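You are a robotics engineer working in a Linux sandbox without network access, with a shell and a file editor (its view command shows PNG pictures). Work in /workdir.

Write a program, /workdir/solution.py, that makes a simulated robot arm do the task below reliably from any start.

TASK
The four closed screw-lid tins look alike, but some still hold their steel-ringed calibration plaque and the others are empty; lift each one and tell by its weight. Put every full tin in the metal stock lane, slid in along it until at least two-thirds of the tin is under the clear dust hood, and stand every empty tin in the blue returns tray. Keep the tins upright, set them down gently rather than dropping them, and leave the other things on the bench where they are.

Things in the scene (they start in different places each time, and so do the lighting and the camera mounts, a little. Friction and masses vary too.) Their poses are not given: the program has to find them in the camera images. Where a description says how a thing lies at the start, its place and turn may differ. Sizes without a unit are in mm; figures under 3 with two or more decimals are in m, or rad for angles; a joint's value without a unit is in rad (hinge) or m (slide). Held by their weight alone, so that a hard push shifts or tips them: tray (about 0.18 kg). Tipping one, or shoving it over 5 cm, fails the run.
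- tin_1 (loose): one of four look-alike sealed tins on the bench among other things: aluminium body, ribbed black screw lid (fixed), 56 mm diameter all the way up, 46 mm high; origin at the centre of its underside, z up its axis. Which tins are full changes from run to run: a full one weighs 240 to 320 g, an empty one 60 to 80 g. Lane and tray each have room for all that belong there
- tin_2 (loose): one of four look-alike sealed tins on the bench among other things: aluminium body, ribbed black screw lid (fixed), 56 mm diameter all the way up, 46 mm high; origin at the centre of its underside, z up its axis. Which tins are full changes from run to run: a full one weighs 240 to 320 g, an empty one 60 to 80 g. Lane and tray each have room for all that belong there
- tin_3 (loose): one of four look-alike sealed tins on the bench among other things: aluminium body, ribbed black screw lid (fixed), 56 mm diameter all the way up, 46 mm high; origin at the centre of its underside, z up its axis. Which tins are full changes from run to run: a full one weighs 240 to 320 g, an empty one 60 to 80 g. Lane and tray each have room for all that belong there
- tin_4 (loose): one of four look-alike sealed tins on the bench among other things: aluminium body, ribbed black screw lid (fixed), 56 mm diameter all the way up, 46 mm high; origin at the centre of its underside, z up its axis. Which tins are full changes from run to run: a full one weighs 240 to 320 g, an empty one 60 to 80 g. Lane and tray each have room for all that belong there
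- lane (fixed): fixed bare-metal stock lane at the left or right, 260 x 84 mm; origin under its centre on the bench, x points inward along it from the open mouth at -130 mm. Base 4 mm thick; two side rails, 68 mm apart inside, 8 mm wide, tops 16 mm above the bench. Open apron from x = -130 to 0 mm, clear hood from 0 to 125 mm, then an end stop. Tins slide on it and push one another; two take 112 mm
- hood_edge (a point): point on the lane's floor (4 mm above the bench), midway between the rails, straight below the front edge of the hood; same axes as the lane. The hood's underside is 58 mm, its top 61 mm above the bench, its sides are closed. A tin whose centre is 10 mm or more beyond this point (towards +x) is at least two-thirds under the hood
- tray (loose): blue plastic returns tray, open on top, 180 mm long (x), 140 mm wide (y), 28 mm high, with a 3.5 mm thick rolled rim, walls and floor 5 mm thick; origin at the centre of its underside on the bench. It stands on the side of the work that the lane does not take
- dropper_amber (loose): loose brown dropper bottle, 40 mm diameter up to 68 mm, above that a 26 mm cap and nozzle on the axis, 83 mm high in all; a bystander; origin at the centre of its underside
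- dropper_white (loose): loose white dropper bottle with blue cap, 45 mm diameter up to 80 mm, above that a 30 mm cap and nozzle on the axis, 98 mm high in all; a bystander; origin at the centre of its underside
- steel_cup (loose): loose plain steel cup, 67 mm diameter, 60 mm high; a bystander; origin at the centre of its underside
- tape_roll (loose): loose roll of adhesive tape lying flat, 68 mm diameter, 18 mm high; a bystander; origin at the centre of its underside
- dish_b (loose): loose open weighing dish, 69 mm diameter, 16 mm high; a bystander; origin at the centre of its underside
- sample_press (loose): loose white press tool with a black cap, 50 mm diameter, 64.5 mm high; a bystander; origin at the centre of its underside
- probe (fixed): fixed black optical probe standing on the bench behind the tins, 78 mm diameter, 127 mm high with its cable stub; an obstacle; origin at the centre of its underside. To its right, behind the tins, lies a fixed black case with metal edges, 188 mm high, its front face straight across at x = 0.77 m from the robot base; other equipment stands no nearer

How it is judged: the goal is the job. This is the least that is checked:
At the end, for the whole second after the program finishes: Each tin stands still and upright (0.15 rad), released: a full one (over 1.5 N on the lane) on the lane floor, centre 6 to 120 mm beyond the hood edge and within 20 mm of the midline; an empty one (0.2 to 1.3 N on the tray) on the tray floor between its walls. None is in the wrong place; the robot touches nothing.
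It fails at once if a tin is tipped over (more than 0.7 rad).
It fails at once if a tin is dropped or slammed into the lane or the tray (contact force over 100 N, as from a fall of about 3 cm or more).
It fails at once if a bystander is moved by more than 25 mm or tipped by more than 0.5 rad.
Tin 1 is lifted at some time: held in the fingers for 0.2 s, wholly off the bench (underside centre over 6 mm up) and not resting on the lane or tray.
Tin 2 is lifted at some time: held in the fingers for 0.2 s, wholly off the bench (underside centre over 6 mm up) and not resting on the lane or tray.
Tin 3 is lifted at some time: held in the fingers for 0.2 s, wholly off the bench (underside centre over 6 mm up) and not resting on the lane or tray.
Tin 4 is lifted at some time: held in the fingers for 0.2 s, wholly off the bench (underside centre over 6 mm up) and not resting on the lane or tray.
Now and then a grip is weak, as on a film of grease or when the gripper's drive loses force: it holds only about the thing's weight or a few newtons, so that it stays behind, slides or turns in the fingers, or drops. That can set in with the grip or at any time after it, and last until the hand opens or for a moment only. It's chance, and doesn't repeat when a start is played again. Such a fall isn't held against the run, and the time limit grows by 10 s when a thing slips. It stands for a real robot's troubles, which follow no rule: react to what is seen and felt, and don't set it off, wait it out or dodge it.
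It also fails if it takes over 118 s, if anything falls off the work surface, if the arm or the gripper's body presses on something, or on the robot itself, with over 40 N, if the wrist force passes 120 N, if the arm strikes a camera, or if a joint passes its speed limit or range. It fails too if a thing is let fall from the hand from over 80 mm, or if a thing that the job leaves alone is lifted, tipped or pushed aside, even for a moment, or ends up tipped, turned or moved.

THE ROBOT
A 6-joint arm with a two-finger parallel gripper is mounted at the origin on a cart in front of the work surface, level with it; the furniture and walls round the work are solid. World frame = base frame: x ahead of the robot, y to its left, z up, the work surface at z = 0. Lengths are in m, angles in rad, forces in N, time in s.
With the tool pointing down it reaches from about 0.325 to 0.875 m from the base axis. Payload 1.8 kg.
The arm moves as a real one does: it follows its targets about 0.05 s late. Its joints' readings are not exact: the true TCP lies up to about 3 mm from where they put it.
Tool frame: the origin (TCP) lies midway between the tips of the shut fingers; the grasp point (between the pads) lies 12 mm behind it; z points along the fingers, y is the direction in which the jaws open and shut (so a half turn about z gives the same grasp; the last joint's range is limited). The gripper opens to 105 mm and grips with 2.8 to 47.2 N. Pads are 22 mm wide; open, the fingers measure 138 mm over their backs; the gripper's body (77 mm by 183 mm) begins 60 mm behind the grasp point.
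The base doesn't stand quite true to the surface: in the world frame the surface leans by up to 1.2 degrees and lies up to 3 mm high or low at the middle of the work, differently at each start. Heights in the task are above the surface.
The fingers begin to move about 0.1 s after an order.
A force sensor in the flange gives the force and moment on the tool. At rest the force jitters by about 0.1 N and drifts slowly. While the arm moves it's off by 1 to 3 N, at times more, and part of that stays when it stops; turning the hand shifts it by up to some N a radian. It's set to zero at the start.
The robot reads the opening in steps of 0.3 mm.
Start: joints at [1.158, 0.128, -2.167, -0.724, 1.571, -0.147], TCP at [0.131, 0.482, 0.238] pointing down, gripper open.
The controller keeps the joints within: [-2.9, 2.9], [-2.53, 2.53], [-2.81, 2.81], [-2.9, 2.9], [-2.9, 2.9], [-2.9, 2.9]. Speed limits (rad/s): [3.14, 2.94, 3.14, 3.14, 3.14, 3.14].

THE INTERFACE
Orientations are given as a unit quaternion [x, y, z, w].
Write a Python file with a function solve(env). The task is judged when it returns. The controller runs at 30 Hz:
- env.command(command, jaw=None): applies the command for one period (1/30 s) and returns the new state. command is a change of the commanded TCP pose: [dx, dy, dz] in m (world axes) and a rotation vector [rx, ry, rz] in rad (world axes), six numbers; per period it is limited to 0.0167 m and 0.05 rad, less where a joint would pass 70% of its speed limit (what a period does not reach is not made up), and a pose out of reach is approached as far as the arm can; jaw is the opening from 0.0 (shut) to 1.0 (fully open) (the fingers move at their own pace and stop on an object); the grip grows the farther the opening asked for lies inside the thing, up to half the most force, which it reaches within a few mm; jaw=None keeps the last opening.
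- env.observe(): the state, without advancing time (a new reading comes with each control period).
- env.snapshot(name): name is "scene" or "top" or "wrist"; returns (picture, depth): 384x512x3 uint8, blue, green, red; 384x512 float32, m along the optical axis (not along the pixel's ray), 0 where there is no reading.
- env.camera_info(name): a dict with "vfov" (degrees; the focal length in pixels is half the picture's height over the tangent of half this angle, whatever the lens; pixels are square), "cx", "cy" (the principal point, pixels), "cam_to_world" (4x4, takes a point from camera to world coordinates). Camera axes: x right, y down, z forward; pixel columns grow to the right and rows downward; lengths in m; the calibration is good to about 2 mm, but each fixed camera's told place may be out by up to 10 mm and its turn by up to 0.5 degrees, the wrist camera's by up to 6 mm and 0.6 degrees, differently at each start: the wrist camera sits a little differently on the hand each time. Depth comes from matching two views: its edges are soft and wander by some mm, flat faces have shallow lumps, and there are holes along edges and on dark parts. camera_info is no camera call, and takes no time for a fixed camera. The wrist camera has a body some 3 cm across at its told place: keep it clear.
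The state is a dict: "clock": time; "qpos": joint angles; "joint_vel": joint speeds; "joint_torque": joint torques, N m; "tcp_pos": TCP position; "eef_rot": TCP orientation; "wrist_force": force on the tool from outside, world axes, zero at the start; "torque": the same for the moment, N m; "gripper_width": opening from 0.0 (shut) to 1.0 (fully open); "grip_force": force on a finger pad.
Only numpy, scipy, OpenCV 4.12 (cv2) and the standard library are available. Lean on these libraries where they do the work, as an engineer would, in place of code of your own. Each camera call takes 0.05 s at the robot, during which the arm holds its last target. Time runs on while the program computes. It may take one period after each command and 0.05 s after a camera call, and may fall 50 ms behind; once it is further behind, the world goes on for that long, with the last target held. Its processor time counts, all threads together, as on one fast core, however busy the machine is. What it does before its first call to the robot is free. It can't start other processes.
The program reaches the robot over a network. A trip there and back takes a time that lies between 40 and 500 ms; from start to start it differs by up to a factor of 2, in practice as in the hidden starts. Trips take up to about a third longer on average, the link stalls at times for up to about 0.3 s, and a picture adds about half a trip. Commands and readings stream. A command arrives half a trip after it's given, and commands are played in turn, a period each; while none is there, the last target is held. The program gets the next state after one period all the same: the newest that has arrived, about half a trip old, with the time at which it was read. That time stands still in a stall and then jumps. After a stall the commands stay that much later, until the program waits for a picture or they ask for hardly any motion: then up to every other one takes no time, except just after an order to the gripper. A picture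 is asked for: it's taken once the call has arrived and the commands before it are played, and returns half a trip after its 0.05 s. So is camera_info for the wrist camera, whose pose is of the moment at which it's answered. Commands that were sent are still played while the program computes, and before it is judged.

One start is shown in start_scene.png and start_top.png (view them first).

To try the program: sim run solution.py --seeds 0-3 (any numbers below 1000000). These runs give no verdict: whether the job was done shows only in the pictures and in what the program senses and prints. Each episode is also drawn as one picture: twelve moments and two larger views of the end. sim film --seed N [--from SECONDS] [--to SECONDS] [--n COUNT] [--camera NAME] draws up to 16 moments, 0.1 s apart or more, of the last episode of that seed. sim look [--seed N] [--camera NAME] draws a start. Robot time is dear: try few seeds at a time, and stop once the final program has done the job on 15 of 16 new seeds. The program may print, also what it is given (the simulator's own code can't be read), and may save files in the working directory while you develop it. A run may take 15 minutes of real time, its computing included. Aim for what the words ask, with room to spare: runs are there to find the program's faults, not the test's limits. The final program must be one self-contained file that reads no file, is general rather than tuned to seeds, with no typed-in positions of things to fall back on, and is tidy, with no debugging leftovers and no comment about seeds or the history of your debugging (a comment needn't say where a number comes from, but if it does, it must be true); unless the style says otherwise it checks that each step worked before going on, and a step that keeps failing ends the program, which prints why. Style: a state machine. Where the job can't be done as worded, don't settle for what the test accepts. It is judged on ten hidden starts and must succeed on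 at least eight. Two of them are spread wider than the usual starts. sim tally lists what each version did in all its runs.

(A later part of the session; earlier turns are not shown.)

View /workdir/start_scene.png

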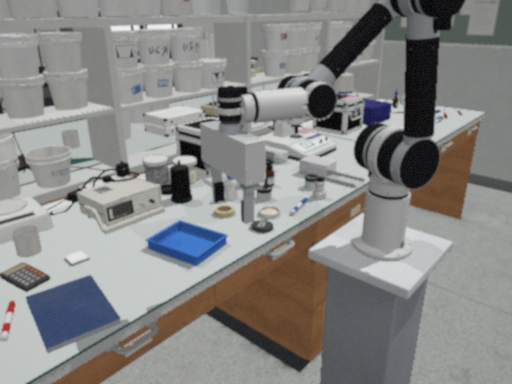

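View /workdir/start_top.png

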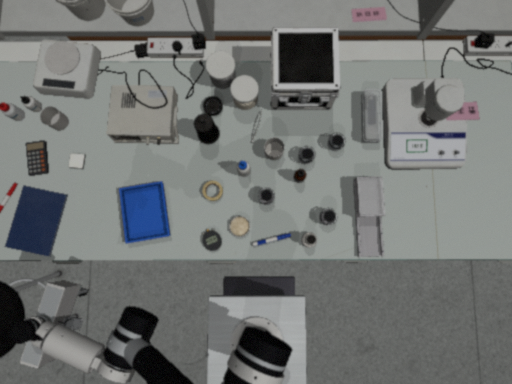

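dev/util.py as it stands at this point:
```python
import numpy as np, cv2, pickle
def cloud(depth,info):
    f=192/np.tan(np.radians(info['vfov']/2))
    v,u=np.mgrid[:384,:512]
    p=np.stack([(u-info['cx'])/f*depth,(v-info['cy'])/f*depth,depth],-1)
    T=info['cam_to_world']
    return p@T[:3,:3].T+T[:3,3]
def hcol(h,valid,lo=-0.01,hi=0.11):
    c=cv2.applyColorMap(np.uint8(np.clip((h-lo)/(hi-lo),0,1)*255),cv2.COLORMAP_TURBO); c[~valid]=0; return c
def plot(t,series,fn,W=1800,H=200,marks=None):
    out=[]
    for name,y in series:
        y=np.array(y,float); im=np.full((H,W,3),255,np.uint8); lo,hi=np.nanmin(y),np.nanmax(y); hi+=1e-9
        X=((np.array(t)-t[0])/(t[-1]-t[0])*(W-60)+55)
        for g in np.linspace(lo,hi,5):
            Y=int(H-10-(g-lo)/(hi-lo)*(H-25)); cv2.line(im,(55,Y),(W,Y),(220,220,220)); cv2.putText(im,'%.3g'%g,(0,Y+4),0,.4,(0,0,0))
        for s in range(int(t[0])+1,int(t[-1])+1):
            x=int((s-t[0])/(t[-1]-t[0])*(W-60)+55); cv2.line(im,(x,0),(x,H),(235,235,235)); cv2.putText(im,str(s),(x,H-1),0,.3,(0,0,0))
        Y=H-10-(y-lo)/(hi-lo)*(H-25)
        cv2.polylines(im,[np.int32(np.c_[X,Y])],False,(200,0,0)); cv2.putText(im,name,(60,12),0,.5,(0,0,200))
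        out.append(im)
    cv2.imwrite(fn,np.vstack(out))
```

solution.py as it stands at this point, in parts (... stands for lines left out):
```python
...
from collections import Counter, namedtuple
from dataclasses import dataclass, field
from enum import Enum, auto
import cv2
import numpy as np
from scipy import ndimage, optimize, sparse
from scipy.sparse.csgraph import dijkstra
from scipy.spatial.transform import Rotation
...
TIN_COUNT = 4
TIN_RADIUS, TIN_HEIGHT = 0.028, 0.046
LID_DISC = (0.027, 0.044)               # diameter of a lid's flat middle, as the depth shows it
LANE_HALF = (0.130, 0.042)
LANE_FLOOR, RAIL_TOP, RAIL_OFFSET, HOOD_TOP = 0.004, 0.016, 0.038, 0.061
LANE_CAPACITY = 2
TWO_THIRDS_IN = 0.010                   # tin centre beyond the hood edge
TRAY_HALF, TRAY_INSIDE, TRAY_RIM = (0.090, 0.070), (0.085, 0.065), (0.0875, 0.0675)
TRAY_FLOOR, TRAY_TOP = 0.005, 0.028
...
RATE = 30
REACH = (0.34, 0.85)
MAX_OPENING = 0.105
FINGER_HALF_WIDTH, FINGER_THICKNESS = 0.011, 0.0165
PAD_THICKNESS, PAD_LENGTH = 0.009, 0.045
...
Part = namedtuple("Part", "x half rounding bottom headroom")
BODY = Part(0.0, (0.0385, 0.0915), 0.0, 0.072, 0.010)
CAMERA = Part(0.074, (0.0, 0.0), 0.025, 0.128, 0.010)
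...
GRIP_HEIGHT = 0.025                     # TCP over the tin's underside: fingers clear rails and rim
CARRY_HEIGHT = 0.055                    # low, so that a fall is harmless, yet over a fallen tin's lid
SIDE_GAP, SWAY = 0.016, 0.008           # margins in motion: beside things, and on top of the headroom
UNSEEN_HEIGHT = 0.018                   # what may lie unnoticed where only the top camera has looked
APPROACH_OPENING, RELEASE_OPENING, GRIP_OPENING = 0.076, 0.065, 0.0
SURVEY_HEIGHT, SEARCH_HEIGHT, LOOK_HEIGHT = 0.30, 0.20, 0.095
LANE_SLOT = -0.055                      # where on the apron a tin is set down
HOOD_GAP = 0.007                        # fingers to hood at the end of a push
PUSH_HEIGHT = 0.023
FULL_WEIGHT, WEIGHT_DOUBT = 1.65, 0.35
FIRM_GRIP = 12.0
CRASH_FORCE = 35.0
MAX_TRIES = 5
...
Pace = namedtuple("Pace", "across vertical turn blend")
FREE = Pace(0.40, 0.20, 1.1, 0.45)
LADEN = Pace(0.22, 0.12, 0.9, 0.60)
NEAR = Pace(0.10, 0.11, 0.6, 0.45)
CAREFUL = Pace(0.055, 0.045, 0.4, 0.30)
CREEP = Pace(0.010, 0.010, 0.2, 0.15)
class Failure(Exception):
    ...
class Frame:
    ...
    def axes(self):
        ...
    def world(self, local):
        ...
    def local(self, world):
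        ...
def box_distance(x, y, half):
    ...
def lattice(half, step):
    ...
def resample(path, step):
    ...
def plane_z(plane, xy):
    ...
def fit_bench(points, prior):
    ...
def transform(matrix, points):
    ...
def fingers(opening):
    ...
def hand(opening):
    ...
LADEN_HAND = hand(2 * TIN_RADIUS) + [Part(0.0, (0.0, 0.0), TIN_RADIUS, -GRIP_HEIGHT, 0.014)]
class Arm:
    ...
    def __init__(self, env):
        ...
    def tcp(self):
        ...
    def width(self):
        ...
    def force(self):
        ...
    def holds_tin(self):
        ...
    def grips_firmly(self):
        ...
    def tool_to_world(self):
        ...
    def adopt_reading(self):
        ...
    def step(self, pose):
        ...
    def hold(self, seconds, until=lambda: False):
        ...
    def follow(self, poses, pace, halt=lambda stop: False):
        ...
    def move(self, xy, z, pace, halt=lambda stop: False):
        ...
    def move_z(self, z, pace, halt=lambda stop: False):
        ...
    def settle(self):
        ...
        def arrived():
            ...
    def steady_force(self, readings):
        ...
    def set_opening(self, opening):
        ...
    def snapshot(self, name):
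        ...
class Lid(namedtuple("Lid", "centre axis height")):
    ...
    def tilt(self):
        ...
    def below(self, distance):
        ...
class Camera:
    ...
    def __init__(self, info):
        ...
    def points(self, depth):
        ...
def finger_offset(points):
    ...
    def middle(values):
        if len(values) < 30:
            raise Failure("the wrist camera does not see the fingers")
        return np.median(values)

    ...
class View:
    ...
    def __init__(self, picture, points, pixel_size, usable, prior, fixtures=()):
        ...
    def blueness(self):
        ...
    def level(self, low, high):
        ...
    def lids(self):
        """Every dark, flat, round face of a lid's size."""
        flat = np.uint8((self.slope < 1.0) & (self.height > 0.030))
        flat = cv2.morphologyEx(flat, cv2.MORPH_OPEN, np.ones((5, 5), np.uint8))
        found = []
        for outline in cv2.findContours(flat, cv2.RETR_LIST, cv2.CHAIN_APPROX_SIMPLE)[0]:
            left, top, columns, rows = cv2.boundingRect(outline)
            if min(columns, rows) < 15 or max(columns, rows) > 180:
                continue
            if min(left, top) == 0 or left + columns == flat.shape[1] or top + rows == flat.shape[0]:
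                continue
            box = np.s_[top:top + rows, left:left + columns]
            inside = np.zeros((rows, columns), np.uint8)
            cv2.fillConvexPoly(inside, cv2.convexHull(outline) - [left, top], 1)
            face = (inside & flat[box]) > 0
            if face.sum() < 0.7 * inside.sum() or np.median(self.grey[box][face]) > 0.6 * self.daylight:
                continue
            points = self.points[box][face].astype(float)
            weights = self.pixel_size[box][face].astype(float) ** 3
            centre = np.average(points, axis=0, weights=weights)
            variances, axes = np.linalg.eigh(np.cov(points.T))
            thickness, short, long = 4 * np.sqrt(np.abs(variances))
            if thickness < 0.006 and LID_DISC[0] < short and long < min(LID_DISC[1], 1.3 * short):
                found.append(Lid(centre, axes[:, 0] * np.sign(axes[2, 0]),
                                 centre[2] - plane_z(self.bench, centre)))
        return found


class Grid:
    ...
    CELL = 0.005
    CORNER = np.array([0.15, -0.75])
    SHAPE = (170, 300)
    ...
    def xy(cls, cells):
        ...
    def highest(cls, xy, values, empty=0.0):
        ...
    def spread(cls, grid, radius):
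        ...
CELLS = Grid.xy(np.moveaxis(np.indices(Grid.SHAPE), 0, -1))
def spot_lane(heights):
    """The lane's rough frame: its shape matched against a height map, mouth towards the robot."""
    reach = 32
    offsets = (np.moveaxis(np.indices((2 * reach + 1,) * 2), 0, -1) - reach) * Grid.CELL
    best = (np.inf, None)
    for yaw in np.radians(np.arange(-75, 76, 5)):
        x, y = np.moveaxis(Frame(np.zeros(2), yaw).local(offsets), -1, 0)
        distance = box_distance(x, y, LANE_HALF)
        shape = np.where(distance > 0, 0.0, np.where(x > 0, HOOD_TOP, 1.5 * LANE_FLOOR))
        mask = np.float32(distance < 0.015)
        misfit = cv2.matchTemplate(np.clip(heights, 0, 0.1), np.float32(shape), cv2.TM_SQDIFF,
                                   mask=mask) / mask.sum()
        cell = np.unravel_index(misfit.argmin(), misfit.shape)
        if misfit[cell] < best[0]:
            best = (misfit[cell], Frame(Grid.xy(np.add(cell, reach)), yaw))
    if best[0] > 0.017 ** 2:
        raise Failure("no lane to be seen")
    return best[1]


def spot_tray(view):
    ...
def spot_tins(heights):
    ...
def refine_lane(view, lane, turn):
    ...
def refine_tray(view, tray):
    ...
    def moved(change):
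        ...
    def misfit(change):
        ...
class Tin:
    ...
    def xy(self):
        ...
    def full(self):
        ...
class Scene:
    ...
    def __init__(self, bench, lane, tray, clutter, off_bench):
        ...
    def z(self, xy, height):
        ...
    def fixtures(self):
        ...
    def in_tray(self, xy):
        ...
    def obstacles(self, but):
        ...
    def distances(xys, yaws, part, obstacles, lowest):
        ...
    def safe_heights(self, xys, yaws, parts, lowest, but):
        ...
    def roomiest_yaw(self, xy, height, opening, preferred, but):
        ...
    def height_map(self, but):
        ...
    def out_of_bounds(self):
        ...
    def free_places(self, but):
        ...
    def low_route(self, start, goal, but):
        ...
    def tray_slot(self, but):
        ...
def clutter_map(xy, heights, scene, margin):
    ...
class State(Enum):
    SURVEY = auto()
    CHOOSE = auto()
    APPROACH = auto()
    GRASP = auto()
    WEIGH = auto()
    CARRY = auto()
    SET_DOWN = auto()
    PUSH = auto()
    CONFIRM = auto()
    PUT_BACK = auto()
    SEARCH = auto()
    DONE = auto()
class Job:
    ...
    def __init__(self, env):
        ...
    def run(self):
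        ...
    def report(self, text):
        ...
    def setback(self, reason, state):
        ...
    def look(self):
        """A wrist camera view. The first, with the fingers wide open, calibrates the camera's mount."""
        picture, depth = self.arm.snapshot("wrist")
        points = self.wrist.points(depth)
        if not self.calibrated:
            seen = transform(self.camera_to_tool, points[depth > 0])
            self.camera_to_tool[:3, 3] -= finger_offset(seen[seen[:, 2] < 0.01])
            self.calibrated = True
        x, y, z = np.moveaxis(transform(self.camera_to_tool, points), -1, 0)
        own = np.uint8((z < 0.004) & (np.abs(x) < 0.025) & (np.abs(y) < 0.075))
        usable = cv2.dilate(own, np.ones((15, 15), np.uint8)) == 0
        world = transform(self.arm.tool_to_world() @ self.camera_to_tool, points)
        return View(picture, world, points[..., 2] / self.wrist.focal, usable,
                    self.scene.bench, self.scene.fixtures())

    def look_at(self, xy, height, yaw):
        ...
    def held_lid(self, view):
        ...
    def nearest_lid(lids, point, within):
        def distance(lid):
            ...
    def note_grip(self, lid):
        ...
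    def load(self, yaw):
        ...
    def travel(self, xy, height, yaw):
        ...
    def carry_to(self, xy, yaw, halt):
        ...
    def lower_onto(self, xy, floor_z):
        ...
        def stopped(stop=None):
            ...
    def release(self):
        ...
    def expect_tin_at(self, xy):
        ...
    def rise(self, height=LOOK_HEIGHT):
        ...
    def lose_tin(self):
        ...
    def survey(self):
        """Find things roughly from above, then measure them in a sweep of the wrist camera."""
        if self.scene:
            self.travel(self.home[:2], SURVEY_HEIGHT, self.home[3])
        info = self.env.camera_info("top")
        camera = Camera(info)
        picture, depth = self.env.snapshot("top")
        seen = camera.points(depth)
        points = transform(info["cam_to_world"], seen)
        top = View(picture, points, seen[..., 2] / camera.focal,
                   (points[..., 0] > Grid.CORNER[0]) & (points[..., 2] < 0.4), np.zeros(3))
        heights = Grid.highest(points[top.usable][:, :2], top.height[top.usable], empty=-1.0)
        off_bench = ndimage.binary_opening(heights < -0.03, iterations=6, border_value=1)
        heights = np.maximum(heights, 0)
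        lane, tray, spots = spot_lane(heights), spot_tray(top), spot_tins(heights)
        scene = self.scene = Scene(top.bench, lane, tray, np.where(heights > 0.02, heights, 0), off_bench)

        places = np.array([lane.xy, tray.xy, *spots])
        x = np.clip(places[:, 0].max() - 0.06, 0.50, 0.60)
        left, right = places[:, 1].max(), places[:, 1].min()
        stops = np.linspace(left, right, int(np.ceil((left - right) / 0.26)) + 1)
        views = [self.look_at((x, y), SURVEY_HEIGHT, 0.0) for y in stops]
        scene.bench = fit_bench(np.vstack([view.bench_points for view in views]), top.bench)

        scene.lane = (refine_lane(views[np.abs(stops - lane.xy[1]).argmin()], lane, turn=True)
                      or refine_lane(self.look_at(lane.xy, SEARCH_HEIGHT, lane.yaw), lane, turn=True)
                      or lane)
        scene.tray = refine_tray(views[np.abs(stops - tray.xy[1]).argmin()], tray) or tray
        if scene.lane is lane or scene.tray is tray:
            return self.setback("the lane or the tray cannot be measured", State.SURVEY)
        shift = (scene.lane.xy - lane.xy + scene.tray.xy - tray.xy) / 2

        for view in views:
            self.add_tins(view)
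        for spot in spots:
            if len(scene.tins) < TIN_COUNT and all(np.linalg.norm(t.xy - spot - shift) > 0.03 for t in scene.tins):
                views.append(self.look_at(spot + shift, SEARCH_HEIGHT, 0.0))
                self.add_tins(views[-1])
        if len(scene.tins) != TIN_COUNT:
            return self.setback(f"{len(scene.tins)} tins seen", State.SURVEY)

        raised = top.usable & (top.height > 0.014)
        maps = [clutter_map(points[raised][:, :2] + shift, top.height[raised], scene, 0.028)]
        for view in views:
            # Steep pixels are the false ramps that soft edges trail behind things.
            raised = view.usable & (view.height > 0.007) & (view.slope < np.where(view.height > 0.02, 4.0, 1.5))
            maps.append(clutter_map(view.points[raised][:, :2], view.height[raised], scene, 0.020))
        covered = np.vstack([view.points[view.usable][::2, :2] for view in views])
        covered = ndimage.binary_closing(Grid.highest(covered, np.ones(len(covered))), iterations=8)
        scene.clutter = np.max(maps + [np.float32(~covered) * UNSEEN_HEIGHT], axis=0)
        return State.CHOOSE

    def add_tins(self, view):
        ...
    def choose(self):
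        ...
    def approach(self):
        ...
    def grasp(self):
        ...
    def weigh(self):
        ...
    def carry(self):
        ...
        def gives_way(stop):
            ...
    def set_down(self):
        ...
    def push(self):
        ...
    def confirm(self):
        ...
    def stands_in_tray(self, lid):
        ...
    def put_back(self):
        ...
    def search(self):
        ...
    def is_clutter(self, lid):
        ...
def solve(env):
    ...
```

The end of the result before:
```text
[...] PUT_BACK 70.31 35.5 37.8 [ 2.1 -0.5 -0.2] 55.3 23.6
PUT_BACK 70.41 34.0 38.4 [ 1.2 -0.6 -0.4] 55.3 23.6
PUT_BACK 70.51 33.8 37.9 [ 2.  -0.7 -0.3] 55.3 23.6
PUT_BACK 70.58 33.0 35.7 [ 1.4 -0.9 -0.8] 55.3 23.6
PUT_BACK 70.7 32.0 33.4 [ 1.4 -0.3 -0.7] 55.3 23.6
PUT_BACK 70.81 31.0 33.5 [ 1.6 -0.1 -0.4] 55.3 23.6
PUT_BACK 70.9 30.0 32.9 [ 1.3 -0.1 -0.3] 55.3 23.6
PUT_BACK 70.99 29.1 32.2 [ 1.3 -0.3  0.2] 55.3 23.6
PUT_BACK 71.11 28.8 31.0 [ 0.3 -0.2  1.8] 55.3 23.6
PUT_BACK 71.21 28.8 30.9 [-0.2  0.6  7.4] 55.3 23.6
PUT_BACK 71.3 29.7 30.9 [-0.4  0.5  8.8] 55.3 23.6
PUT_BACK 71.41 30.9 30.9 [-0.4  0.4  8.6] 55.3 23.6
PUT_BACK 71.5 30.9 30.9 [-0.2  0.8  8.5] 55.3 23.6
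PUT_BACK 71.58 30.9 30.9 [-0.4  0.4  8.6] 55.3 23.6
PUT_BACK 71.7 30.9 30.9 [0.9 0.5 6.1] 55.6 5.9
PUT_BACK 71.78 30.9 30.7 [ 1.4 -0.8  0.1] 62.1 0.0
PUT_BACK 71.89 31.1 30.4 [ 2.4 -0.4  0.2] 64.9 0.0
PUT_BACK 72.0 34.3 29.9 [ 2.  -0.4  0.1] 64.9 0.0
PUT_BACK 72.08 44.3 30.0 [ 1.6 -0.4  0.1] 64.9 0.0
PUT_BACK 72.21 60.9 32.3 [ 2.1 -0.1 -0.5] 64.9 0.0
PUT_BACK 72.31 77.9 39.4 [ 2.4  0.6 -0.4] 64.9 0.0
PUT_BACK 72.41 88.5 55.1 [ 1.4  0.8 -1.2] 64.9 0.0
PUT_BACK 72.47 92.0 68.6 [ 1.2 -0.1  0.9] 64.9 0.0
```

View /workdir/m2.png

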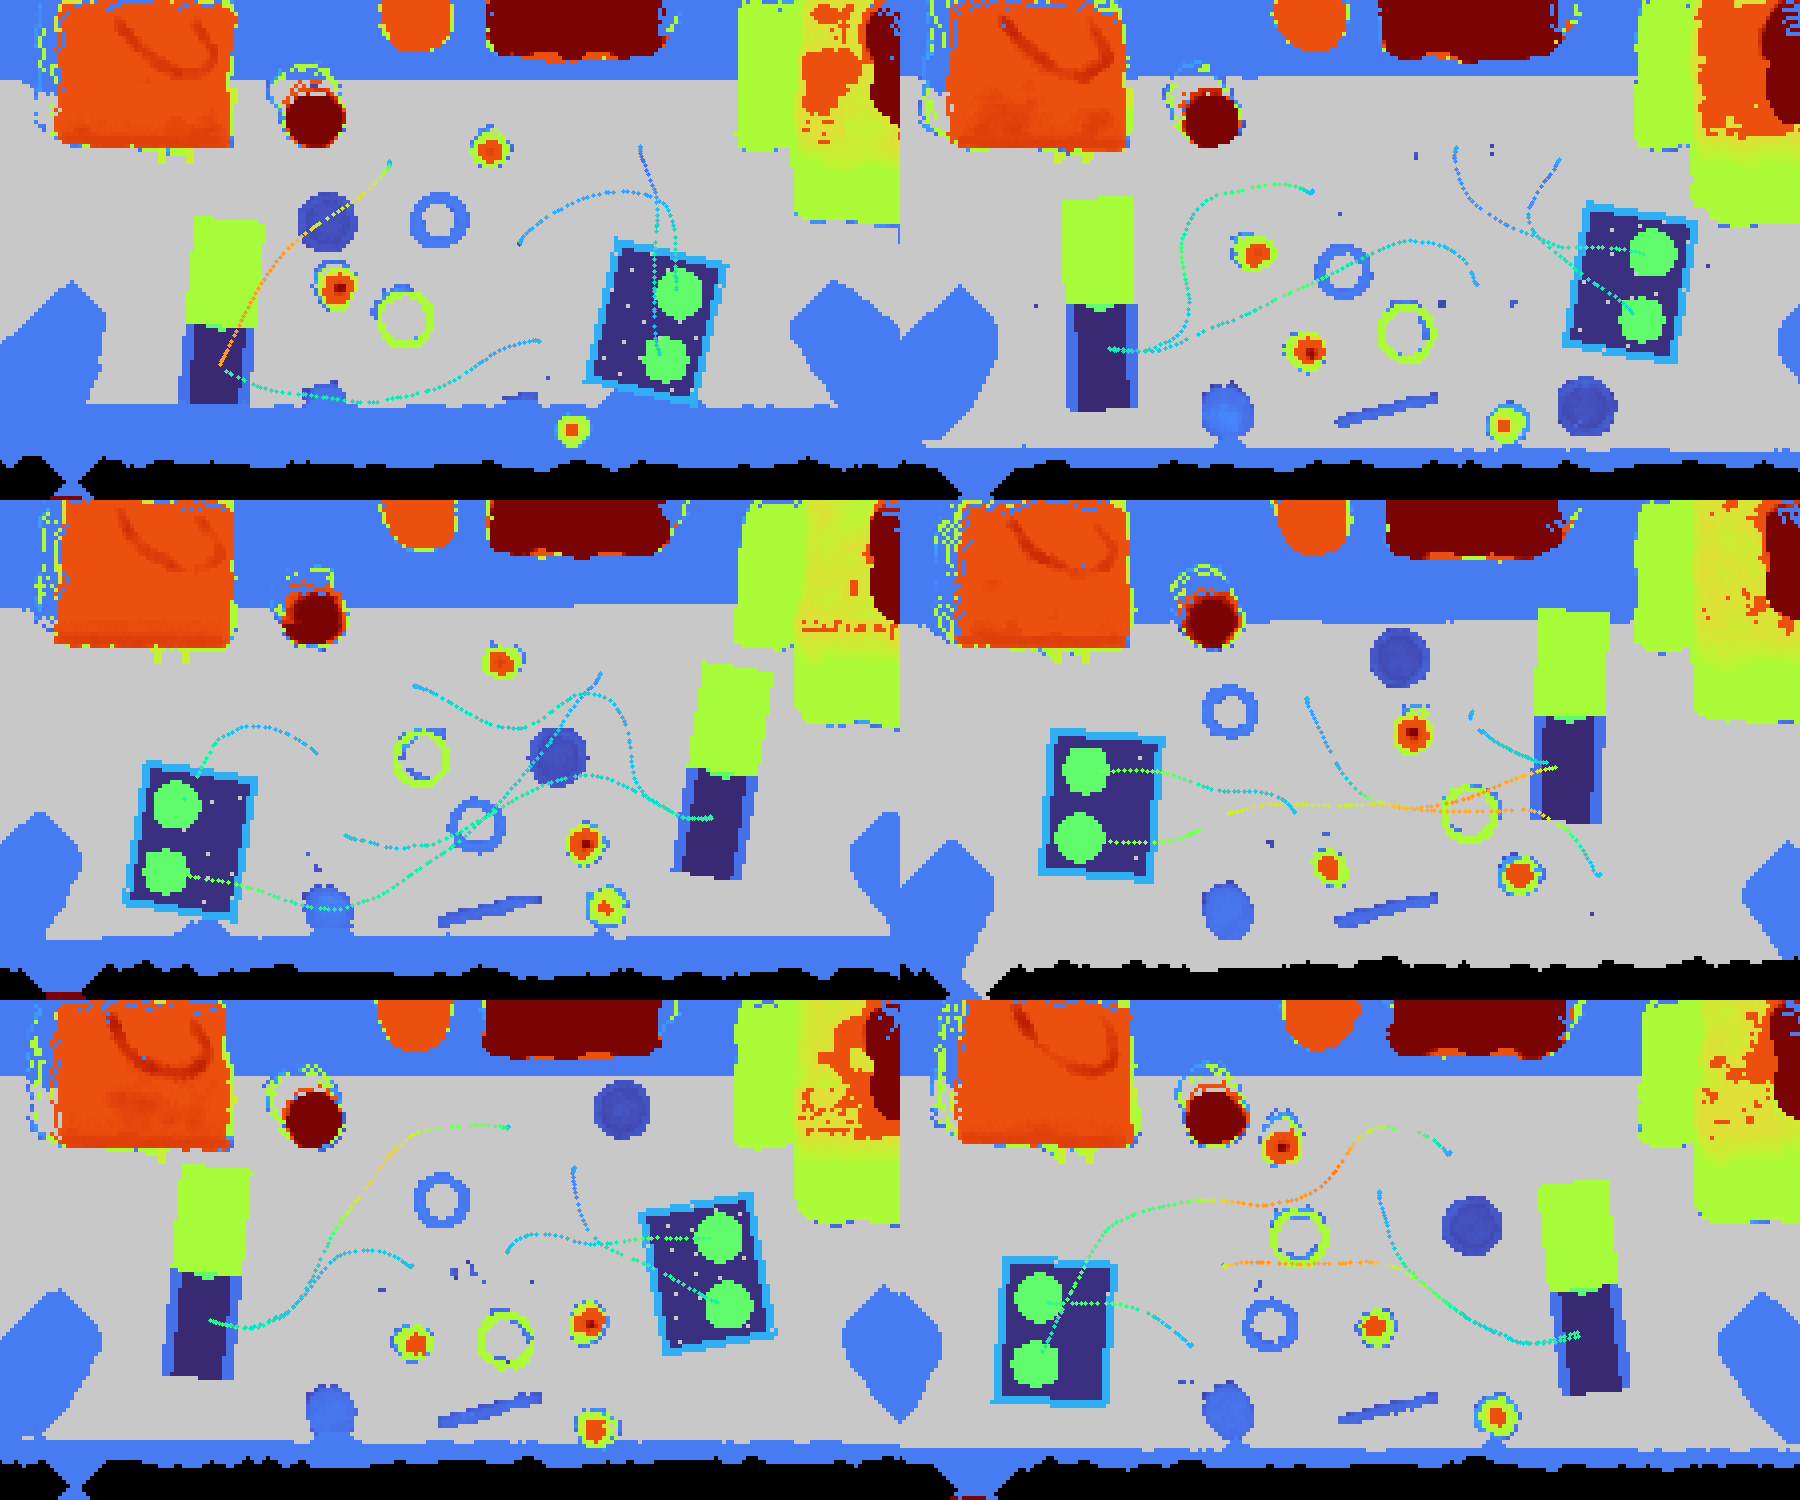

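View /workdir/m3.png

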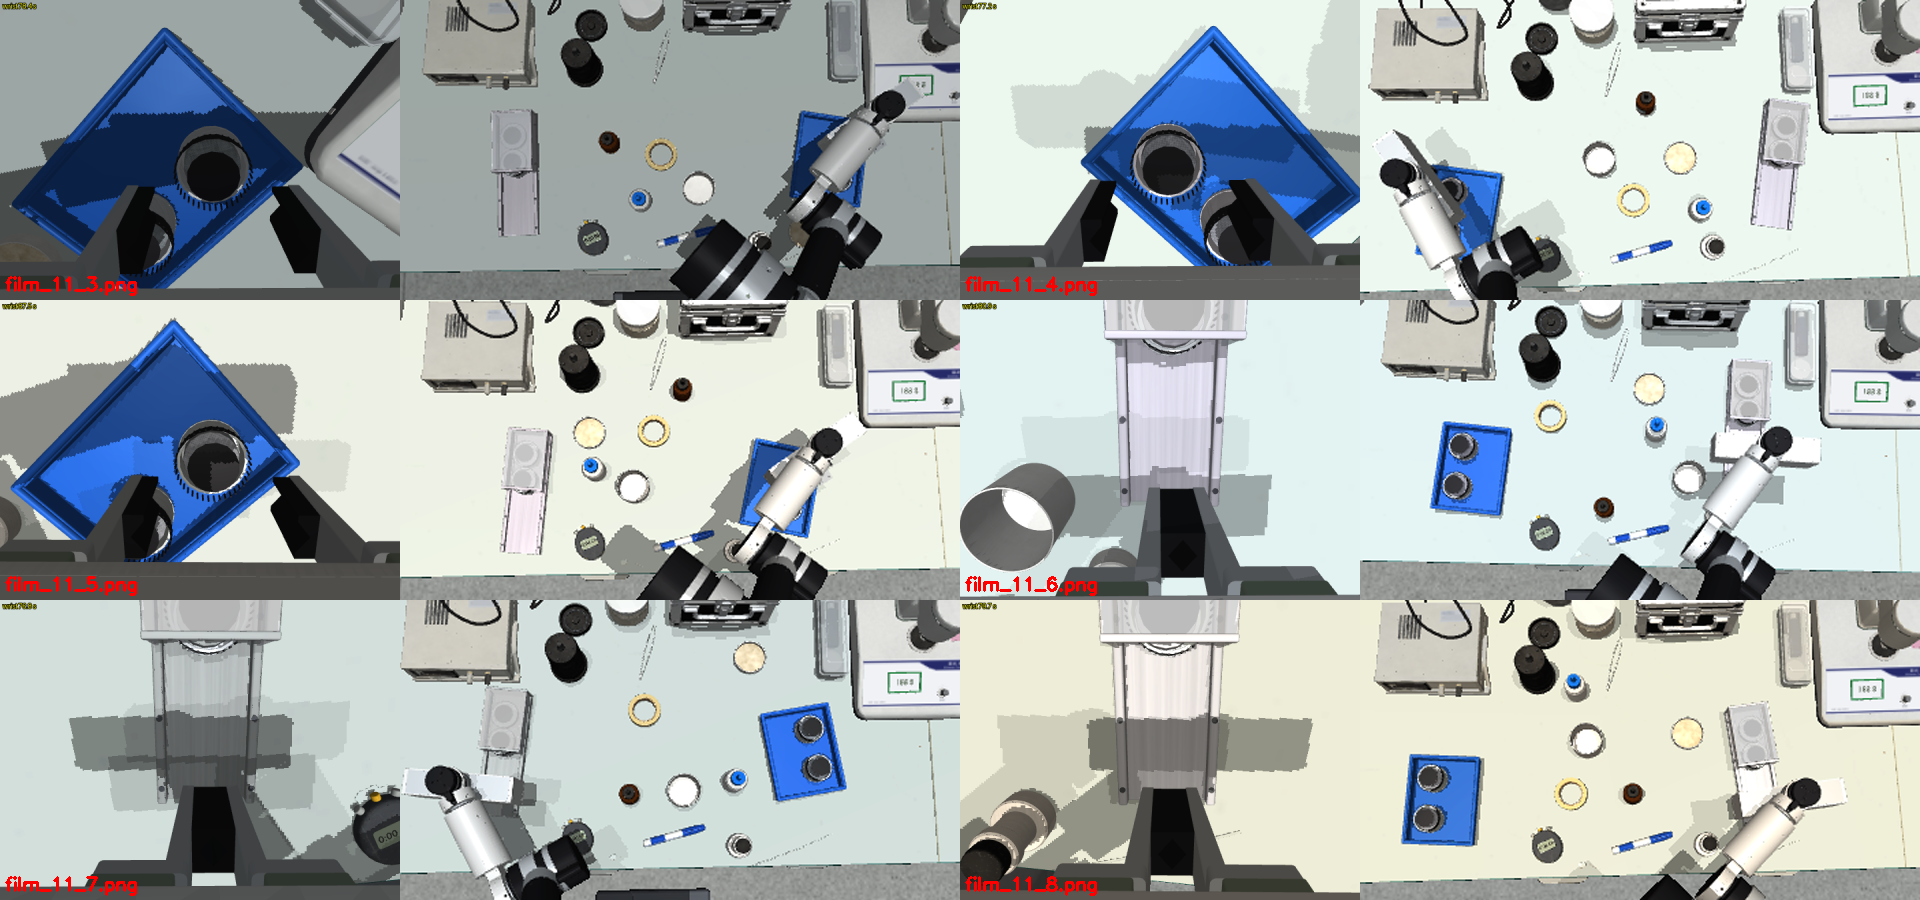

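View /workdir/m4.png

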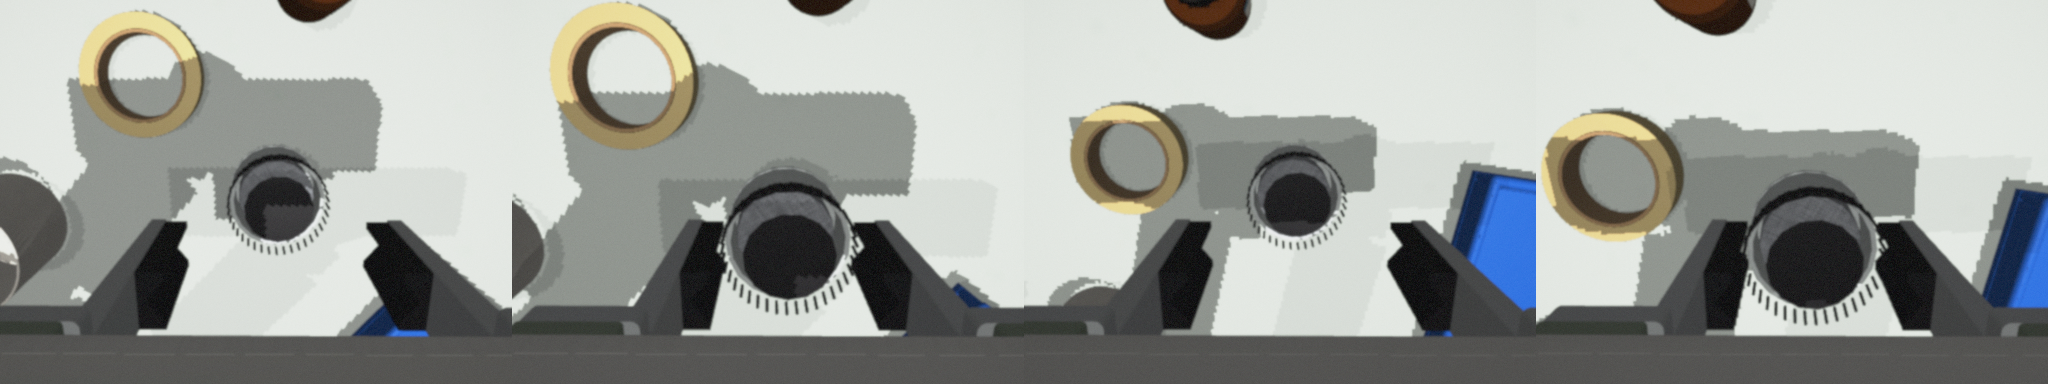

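```bash
cd /workdir; python3 - <<'E'
s=open('solution.py').read()
def rep(a,b):
    global s
    assert s.count(a)==1,(s.count(a),a)
    s=s.replace(a,b)
rep('''        x = np.clip(places[:, 0].max() - 0.06, 0.50, 0.60)
''','''        x = (places[:, 0].min() + places[:, 0].max()) / 2
''')
rep('''        views = [self.look_at((x, y), SURVEY_HEIGHT, 0.0) for y in stops]
''','''        # The picture's long side lies along x, and each stop is in the part clear of the fingers.
        views = [self.look_at((x, y - 0.03), SURVEY_HEIGHT, np.pi / 2) for y in stops]
''')
rep("(np.abs(x) < 0.025) & (np.abs(y) < 0.075)","(np.abs(x) < 0.045) & (np.abs(y) < 0.08)")
open('solution.py','w').write(s)
E
cat > dev/stats.py <<'E'
import sys,types; sys.path.insert(0,'dev')
from util import *
src=open('solution.py').read()
src=src.replace("            if face.sum() < 0.7","            _a=(face.sum()/inside.sum(),np.median(self.grey[box][face])/self.daylight)\n            if face.sum() < 0.7")
src=src.replace("            if thickness < 0.006","            DBG.append((*_a,thickness*1e3,short*1e3,long*1e3,long/short,1e3*(centre[2]-plane_z(self.bench,centre)),*centre[:2]))\n            if thickness < 0.006")
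src=src.replace("        if len(values) < 30:","        CNT.append(len(values))\n        if len(values) < 30:")
src=src.replace("    if best[0] > 0.017","    CNT.append(best[0]**.5)\n    if best[0] > 0.017")
M=types.ModuleType('M'); sys.modules['M']=M; M.DBG=[]; M.CNT=[]; exec(src,M.__dict__)
np.set_printoptions(precision=2,suppress=True,linewidth=200)
def Tof(s):
    T=np.eye(4);T[:3,:3]=M.Rotation.from_quat(s['eef_rot']).as_matrix();T[:3,3]=s['tcp_pos'];return T
class A: pass
by={}; other=[]
for f in sys.argv[1:]:
    d=pickle.load(open(f,'rb')); s=d['scene']
    p=d['pics'][0]; info=d['infos']['top']; camera=M.Camera(info); seen=camera.points(p['dep']); points=M.transform(info['cam_to_world'],seen)
    top=M.View(p['im'], points, seen[..., 2] / camera.focal,(points[..., 0] > M.Grid.CORNER[0]) & (points[..., 2] < 0.4), np.zeros(3))
    heights = M.Grid.highest(points[top.usable][:, :2], top.height[top.usable]); lane=M.spot_lane(heights); mis=M.CNT[-1]; spots=M.spot_tins(heights); tray=M.spot_tray(top)
    job=M.Job.__new__(M.Job); job.scene=M.Scene(s['bench'],M.Frame(*s['lane']),M.Frame(*s['tray']),None,None); job.arm=A()
    job.wrist=M.Camera(d['infos']['wrist']); X0=np.linalg.inv(Tof(d['log'][0]))@d['infos']['wrist']['cam_to_world']; job.camera_to_tool=X0.copy(); job.calibrated=False
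    for p in d['pics'][1:]:
        if p['name']!='wrist': continue
        job.arm.snapshot=lambda n:(p['im'],p['dep']); job.arm.tool_to_world=lambda:Tof(p['s'])
        v=job.look(); M.DBG.clear(); L=v.lids()
        for r in M.DBG:
            if any(np.allclose(l.centre[:2],r[-2:]) for l in L): by.setdefault(p['tag'],[]).append(r[:7])
            elif 22<r[4]<50: other.append((p['tag'],np.array(r)))
    print(f,'off',(X0-job.camera_to_tool)[:3,3]*1e3,'cnt',M.CNT[-4:],'lane misfit %.4f'%mis,'err',(lane.xy-s['lane'][0])*1e3,'%.1f'%np.degrees(lane.yaw-s['lane'][1]),'tray',(tray.xy-s['tray'][0])*1e3,'spots',len(spots))
print('fill grey thick short long ratio h')
for k,v in by.items(): print(k,len(v),np.min(v,0),np.max(v,0))
for o in other:
    if o[0]=='SURVEY': print(o)
E
python3 dev/stats.py data/r_*
```

```text
data/r_21404765.pkl off [-4.79  0.73  1.08] cnt [1337, 1363, 2441, 1013] lane misfit 0.0111 err [8.31 2.92] -0.1 tray [8.1  0.85] spots 4
data/r_21404913.pkl off [-2.61 -3.95 -0.91] cnt [1525, 1569, 2749, 1119] lane misfit 0.0112 err [-1.1  13.35] -0.7 tray [-10.     9.79] spots 4
data/r_21427733.pkl off [0.94 0.07 4.47] cnt [906, 920, 2096, 1041] lane misfit 0.0117 err [-12.79   3.56] -1.1 tray [-5.46  4.37] spots 4
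data/r_21427741.pkl off [ 0.35  0.34 -2.84] cnt [952, 1483, 2213, 1096] lane misfit 0.0120 err [  2.5  -14.62] 3.1 tray [ -0.08 -15.39] spots 4
data/r_21427928.pkl off [-0.21  1.98 -4.72] cnt [629, 1584, 2226, 1174] lane misfit 0.0106 err [ 2.68 -2.87] -2.7 tray [-1.14 -5.4 ] spots 4
data/r_21429226.pkl off [4.26 1.4  1.92] cnt [856, 826, 1829, 1178] lane misfit 0.0111 err [ 3.97 -4.18] 0.4 tray [-3.63 -2.86] spots 4
data/r_21436800.pkl off [-1.23 -2.3  -1.99] cnt [1463, 1448, 2373, 1139] lane misfit 0.0110 err [-2.98 -4.51] -1.6 tray [ 2.65 -3.42] spots 4
data/r_21437155.pkl off [-0.39 -1.78 -1.73] cnt [1202, 1366, 2434, 1135] lane misfit 0.0117 err [ 2.87 -6.39] 0.5 tray [ 3.05 -3.59] spots 4
fill grey thick short long ratio h
SURVEY 66 [ 0.97  0.13  0.94 27.24 29.56  1.01 46.15] [ 0.99  0.46  1.64 32.29 33.97  1.16 47.04]
APPROACH 35 [ 0.98  0.12  0.62 32.2  33.27  1.   46.29] [ 0.99  0.29  1.   33.83 34.34  1.06 46.87]
WEIGH 34 [ 0.98  0.11  0.62 33.19 33.89  1.01 46.55] [ 0.99  0.25  0.81 34.5  34.98  1.03 79.06]
SET_DOWN 32 [ 0.98  0.11  0.64 33.46 34.06  1.   72.23] [  0.99   0.17   0.78  34.39  34.81   1.03 127.26]
CONFIRM 16 [ 0.98  0.12  0.68 32.39 32.95  1.   51.35] [ 0.99  0.2   0.9  33.68 34.21  1.04 51.88]
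('SURVEY', array([  0.71,   0.11,   0.84,   8.8 ,  24.8 ,   2.82, 362.49,   0.54,   0.32]))
('SURVEY', array([  0.73,   0.11,   1.02,   9.09,  24.3 ,   2.68, 357.01,   0.54,   0.08]))
('SURVEY', array([ 0.98,  0.24,  1.6 , 22.37, 23.21,  1.04, 78.46,  0.35, -0.22]))
('SURVEY', array([  0.71,   0.11,   0.9 ,   8.86,  24.7 ,   2.79, 358.16,   0.54,  -0.16]))
('SURVEY', array([  0.75,   0.11,   1.07,   8.19,  24.03,   2.93, 355.97,   0.54,  -0.04]))
('SURVEY', array([ 0.98,  0.23,  1.42, 20.4 , 24.84,  1.22, 77.88,  0.35, -0.22]))
('SURVEY', array([  0.74,   0.11,   1.05,   9.06,  24.32,   2.68, 355.  ,   0.54,  -0.4 ]))
('SURVEY', array([  0.7 ,   0.11,   0.89,   8.2 ,  23.96,   2.92, 353.32,   0.54,  -0.29]))
('SURVEY', array([  0.72,   0.12,   0.86,   8.55,  24.45,   2.86, 350.23,   0.53,   0.43]))
('SURVEY', array([  0.73,   0.12,   0.97,   8.76,  24.18,   2.76, 343.59,   0.53,   0.19]))
('SURVEY', array([  0.71,   0.12,   0.84,   9.29,  24.57,   2.65, 344.22,   0.53,  -0.05]))
('SURVEY', array([ 0.98,  0.32,  1.83, 22.03, 23.46,  1.06, 77.88,  0.38, -0.18]))
('SURVEY', array([ 0.77,  0.26,  4.62, 12.27, 31.64,  2.58, 61.03,  0.45, -0.15]))
('SURVEY', array([  0.75,   0.14,   0.92,   8.  ,  23.85,   2.98, 344.04,   0.56,   0.39]))
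('SURVEY', array([  0.72,   0.13,   0.86,   9.17,  23.47,   2.56, 343.86,   0.56,   0.27]))
('SURVEY', array([  0.72,   0.12,   0.95,   8.57,  23.84,   2.78, 340.3 ,   0.56,   0.16]))
('SURVEY', array([  0.75,   0.13,   0.95,   8.66,  23.62,   2.73, 340.38,   0.56,   0.05]))
('SURVEY', array([  0.76,   0.13,   0.87,   7.71,  23.55,   3.05, 342.55,   0.56,  -0.06]))
('SURVEY', array([  0.74,   0.13,   0.85,   8.71,  23.53,   2.7 , 342.61,   0.56,  -0.17]))
('SURVEY', array([  0.72,   0.13,   0.88,   8.2 ,  24.02,   2.93, 339.6 ,   0.56,  -0.28]))
('SURVEY', array([  0.74,   0.13,   1.02,   8.38,  22.25,   2.65, 339.2 ,   0.56,  -0.4 ]))
('SURVEY', array([  0.72,   0.11,   1.  ,   9.14,  24.51,   2.68, 348.04,   0.6 ,   0.24]))
('SURVEY', array([  0.73,   0.11,   0.81,   8.82,  24.5 ,   2.78, 347.22,   0.6 ,   0.36]))
('SURVEY', array([ 0.84,  0.24,  3.98,  9.96, 25.74,  2.59, 61.57,  0.54,  0.12]))
('SURVEY', array([  0.72,   0.11,   0.76,   8.74,  24.73,   2.83, 343.65,   0.6 ,   0.13]))
('SURVEY', array([  0.73,   0.11,   1.33,   8.87,  24.06,   2.71, 344.85,   0.6 ,   0.02]))
('SURVEY', array([ 0.95,  0.22,  1.15, 24.92, 29.69,  1.19, 46.57,  0.5 , -0.16]))
('SURVEY', array([  0.71,   0.12,   0.82,   8.71,  24.47,   2.81, 347.72,   0.6 ,  -0.08]))
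('SURVEY', array([  0.72,   0.12,   0.84,   8.84,  24.09,   2.72, 348.84,   0.6 ,  -0.2 ]))
('SURVEY', array([ 0.82,  0.25,  5.22, 13.51, 32.63,  2.42, 61.65,  0.54,  0.1 ]))
('SURVEY', array([  0.72,   0.12,   0.79,   9.1 ,  24.35,   2.68, 346.58,   0.6 ,  -0.43]))
('SURVEY', array([  0.73,   0.11,   0.86,   8.8 ,  24.21,   2.75, 357.27,   0.54,   0.25]))
('SURVEY', array([  0.74,   0.11,   0.97,   9.16,  24.08,   2.63, 353.06,   0.54,   0.04]))
('SURVEY', array([ 0.79,  0.49,  1.64, 11.84, 23.15,  1.95, 97.34,  0.56, -0.07]))
('SURVEY', array([  0.71,   0.11,   0.91,   8.79,  25.52,   2.9 , 355.86,   0.54,  -0.05]))
('SURVEY', array([  0.73,   0.11,   1.04,   9.  ,  24.31,   2.7 , 356.96,   0.54,  -0.17]))
('SURVEY', array([ 0.97,  0.23,  1.32, 23.47, 23.95,  1.02, 77.22,  0.38, -0.21]))
('SURVEY', array([  0.71,   0.11,   0.74,   8.54,  24.95,   2.92, 353.85,   0.54,  -0.26]))
('SURVEY', array([  0.72,   0.11,   1.03,   9.19,  24.2 ,   2.63, 354.37,   0.54,  -0.38]))
('SURVEY', array([ 0.98,  0.22,  1.61, 21.31, 22.5 ,  1.06, 77.51,  0.38, -0.21]))
('SURVEY', array([  0.72,   0.1 ,   0.9 ,   9.09,  24.41,   2.69, 347.48,   0.6 ,   0.23]))
('SURVEY', array([  0.74,   0.1 ,   1.12,   8.95,  24.71,   2.76, 342.79,   0.6 ,   0.04]))
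('SURVEY', array([  0.7 ,   0.1 ,   0.89,   8.32,  23.93,   2.87, 340.38,   0.6 ,   0.16]))
('SURVEY', array([  0.72,   0.1 ,   0.9 ,   9.08,  24.11,   2.66, 344.61,   0.6 ,  -0.14]))
('SURVEY', array([  0.72,   0.1 ,   1.16,   8.62,  24.31,   2.82, 342.1 ,   0.6 ,  -0.02]))
('SURVEY', array([ 0.83,  0.5 ,  2.75, 12.61, 25.26,  2.  , 97.17,  0.49,  0.13]))
('SURVEY', array([  0.76,   0.1 ,   0.97,   8.96,  23.87,   2.66, 342.87,   0.6 ,  -0.32]))
('SURVEY', array([  0.7 ,   0.1 ,   0.85,   8.57,  24.51,   2.86, 340.67,   0.6 ,  -0.2 ]))
('SURVEY', array([  0.75,   0.1 ,   0.86,   8.8 ,  24.8 ,   2.82, 351.9 ,   0.6 ,   0.31]))
('SURVEY', array([  0.76,   0.1 ,   0.91,   8.8 ,  24.55,   2.79, 347.32,   0.6 ,   0.09]))
('SURVEY', array([  0.73,   0.1 ,   1.  ,   8.88,  24.53,   2.76, 349.79,   0.6 ,  -0.13]))
('SURVEY', array([  0.71,   0.1 ,   0.87,   8.62,  24.01,   2.79, 349.41,   0.6 ,  -0.02]))
('SURVEY', array([ 0.97,  0.18,  1.03, 18.79, 27.98,  1.49, 46.29,  0.42,  0.2 ]))
('SURVEY', array([ 0.76,  0.49,  2.  , 12.65, 23.13,  1.83, 97.09,  0.67,  0.08]))
('SURVEY', array([  0.73,   0.1 ,   0.76,   8.59,  24.5 ,   2.85, 347.08,   0.6 ,  -0.36]))
('SURVEY', array([ 0.91,  0.19,  4.2 , 14.34, 27.04,  1.89, 59.77,  0.45, -0.04]))
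('SURVEY', array([  0.74,   0.09,   0.89,   8.42,  24.23,   2.88, 347.23,   0.6 ,   0.36]))
('SURVEY', array([  0.72,   0.09,   0.9 ,   8.66,  24.66,   2.85, 349.21,   0.6 ,   0.24]))
('SURVEY', array([  0.7 ,   0.09,   0.81,   8.71,  24.74,   2.84, 342.4 ,   0.6 ,   0.15]))
('SURVEY', array([  0.73,   0.09,   0.98,   8.65,  24.4 ,   2.82, 344.72,   0.6 ,   0.03]))
('SURVEY', array([  0.74,   0.09,   0.92,   8.81,  24.78,   2.81, 344.77,   0.6 ,  -0.06]))
('SURVEY', array([ 0.9 ,  0.22,  1.24, 20.87, 32.28,  1.55, 46.29,  0.52,  0.05]))
('SURVEY', array([  0.72,   0.09,   0.94,   8.7 ,  24.97,   2.87, 341.54,   0.6 ,  -0.27]))
('SURVEY', array([  0.72,   0.09,   0.78,   8.65,  24.4 ,   2.82, 343.52,   0.6 ,  -0.38]))
```

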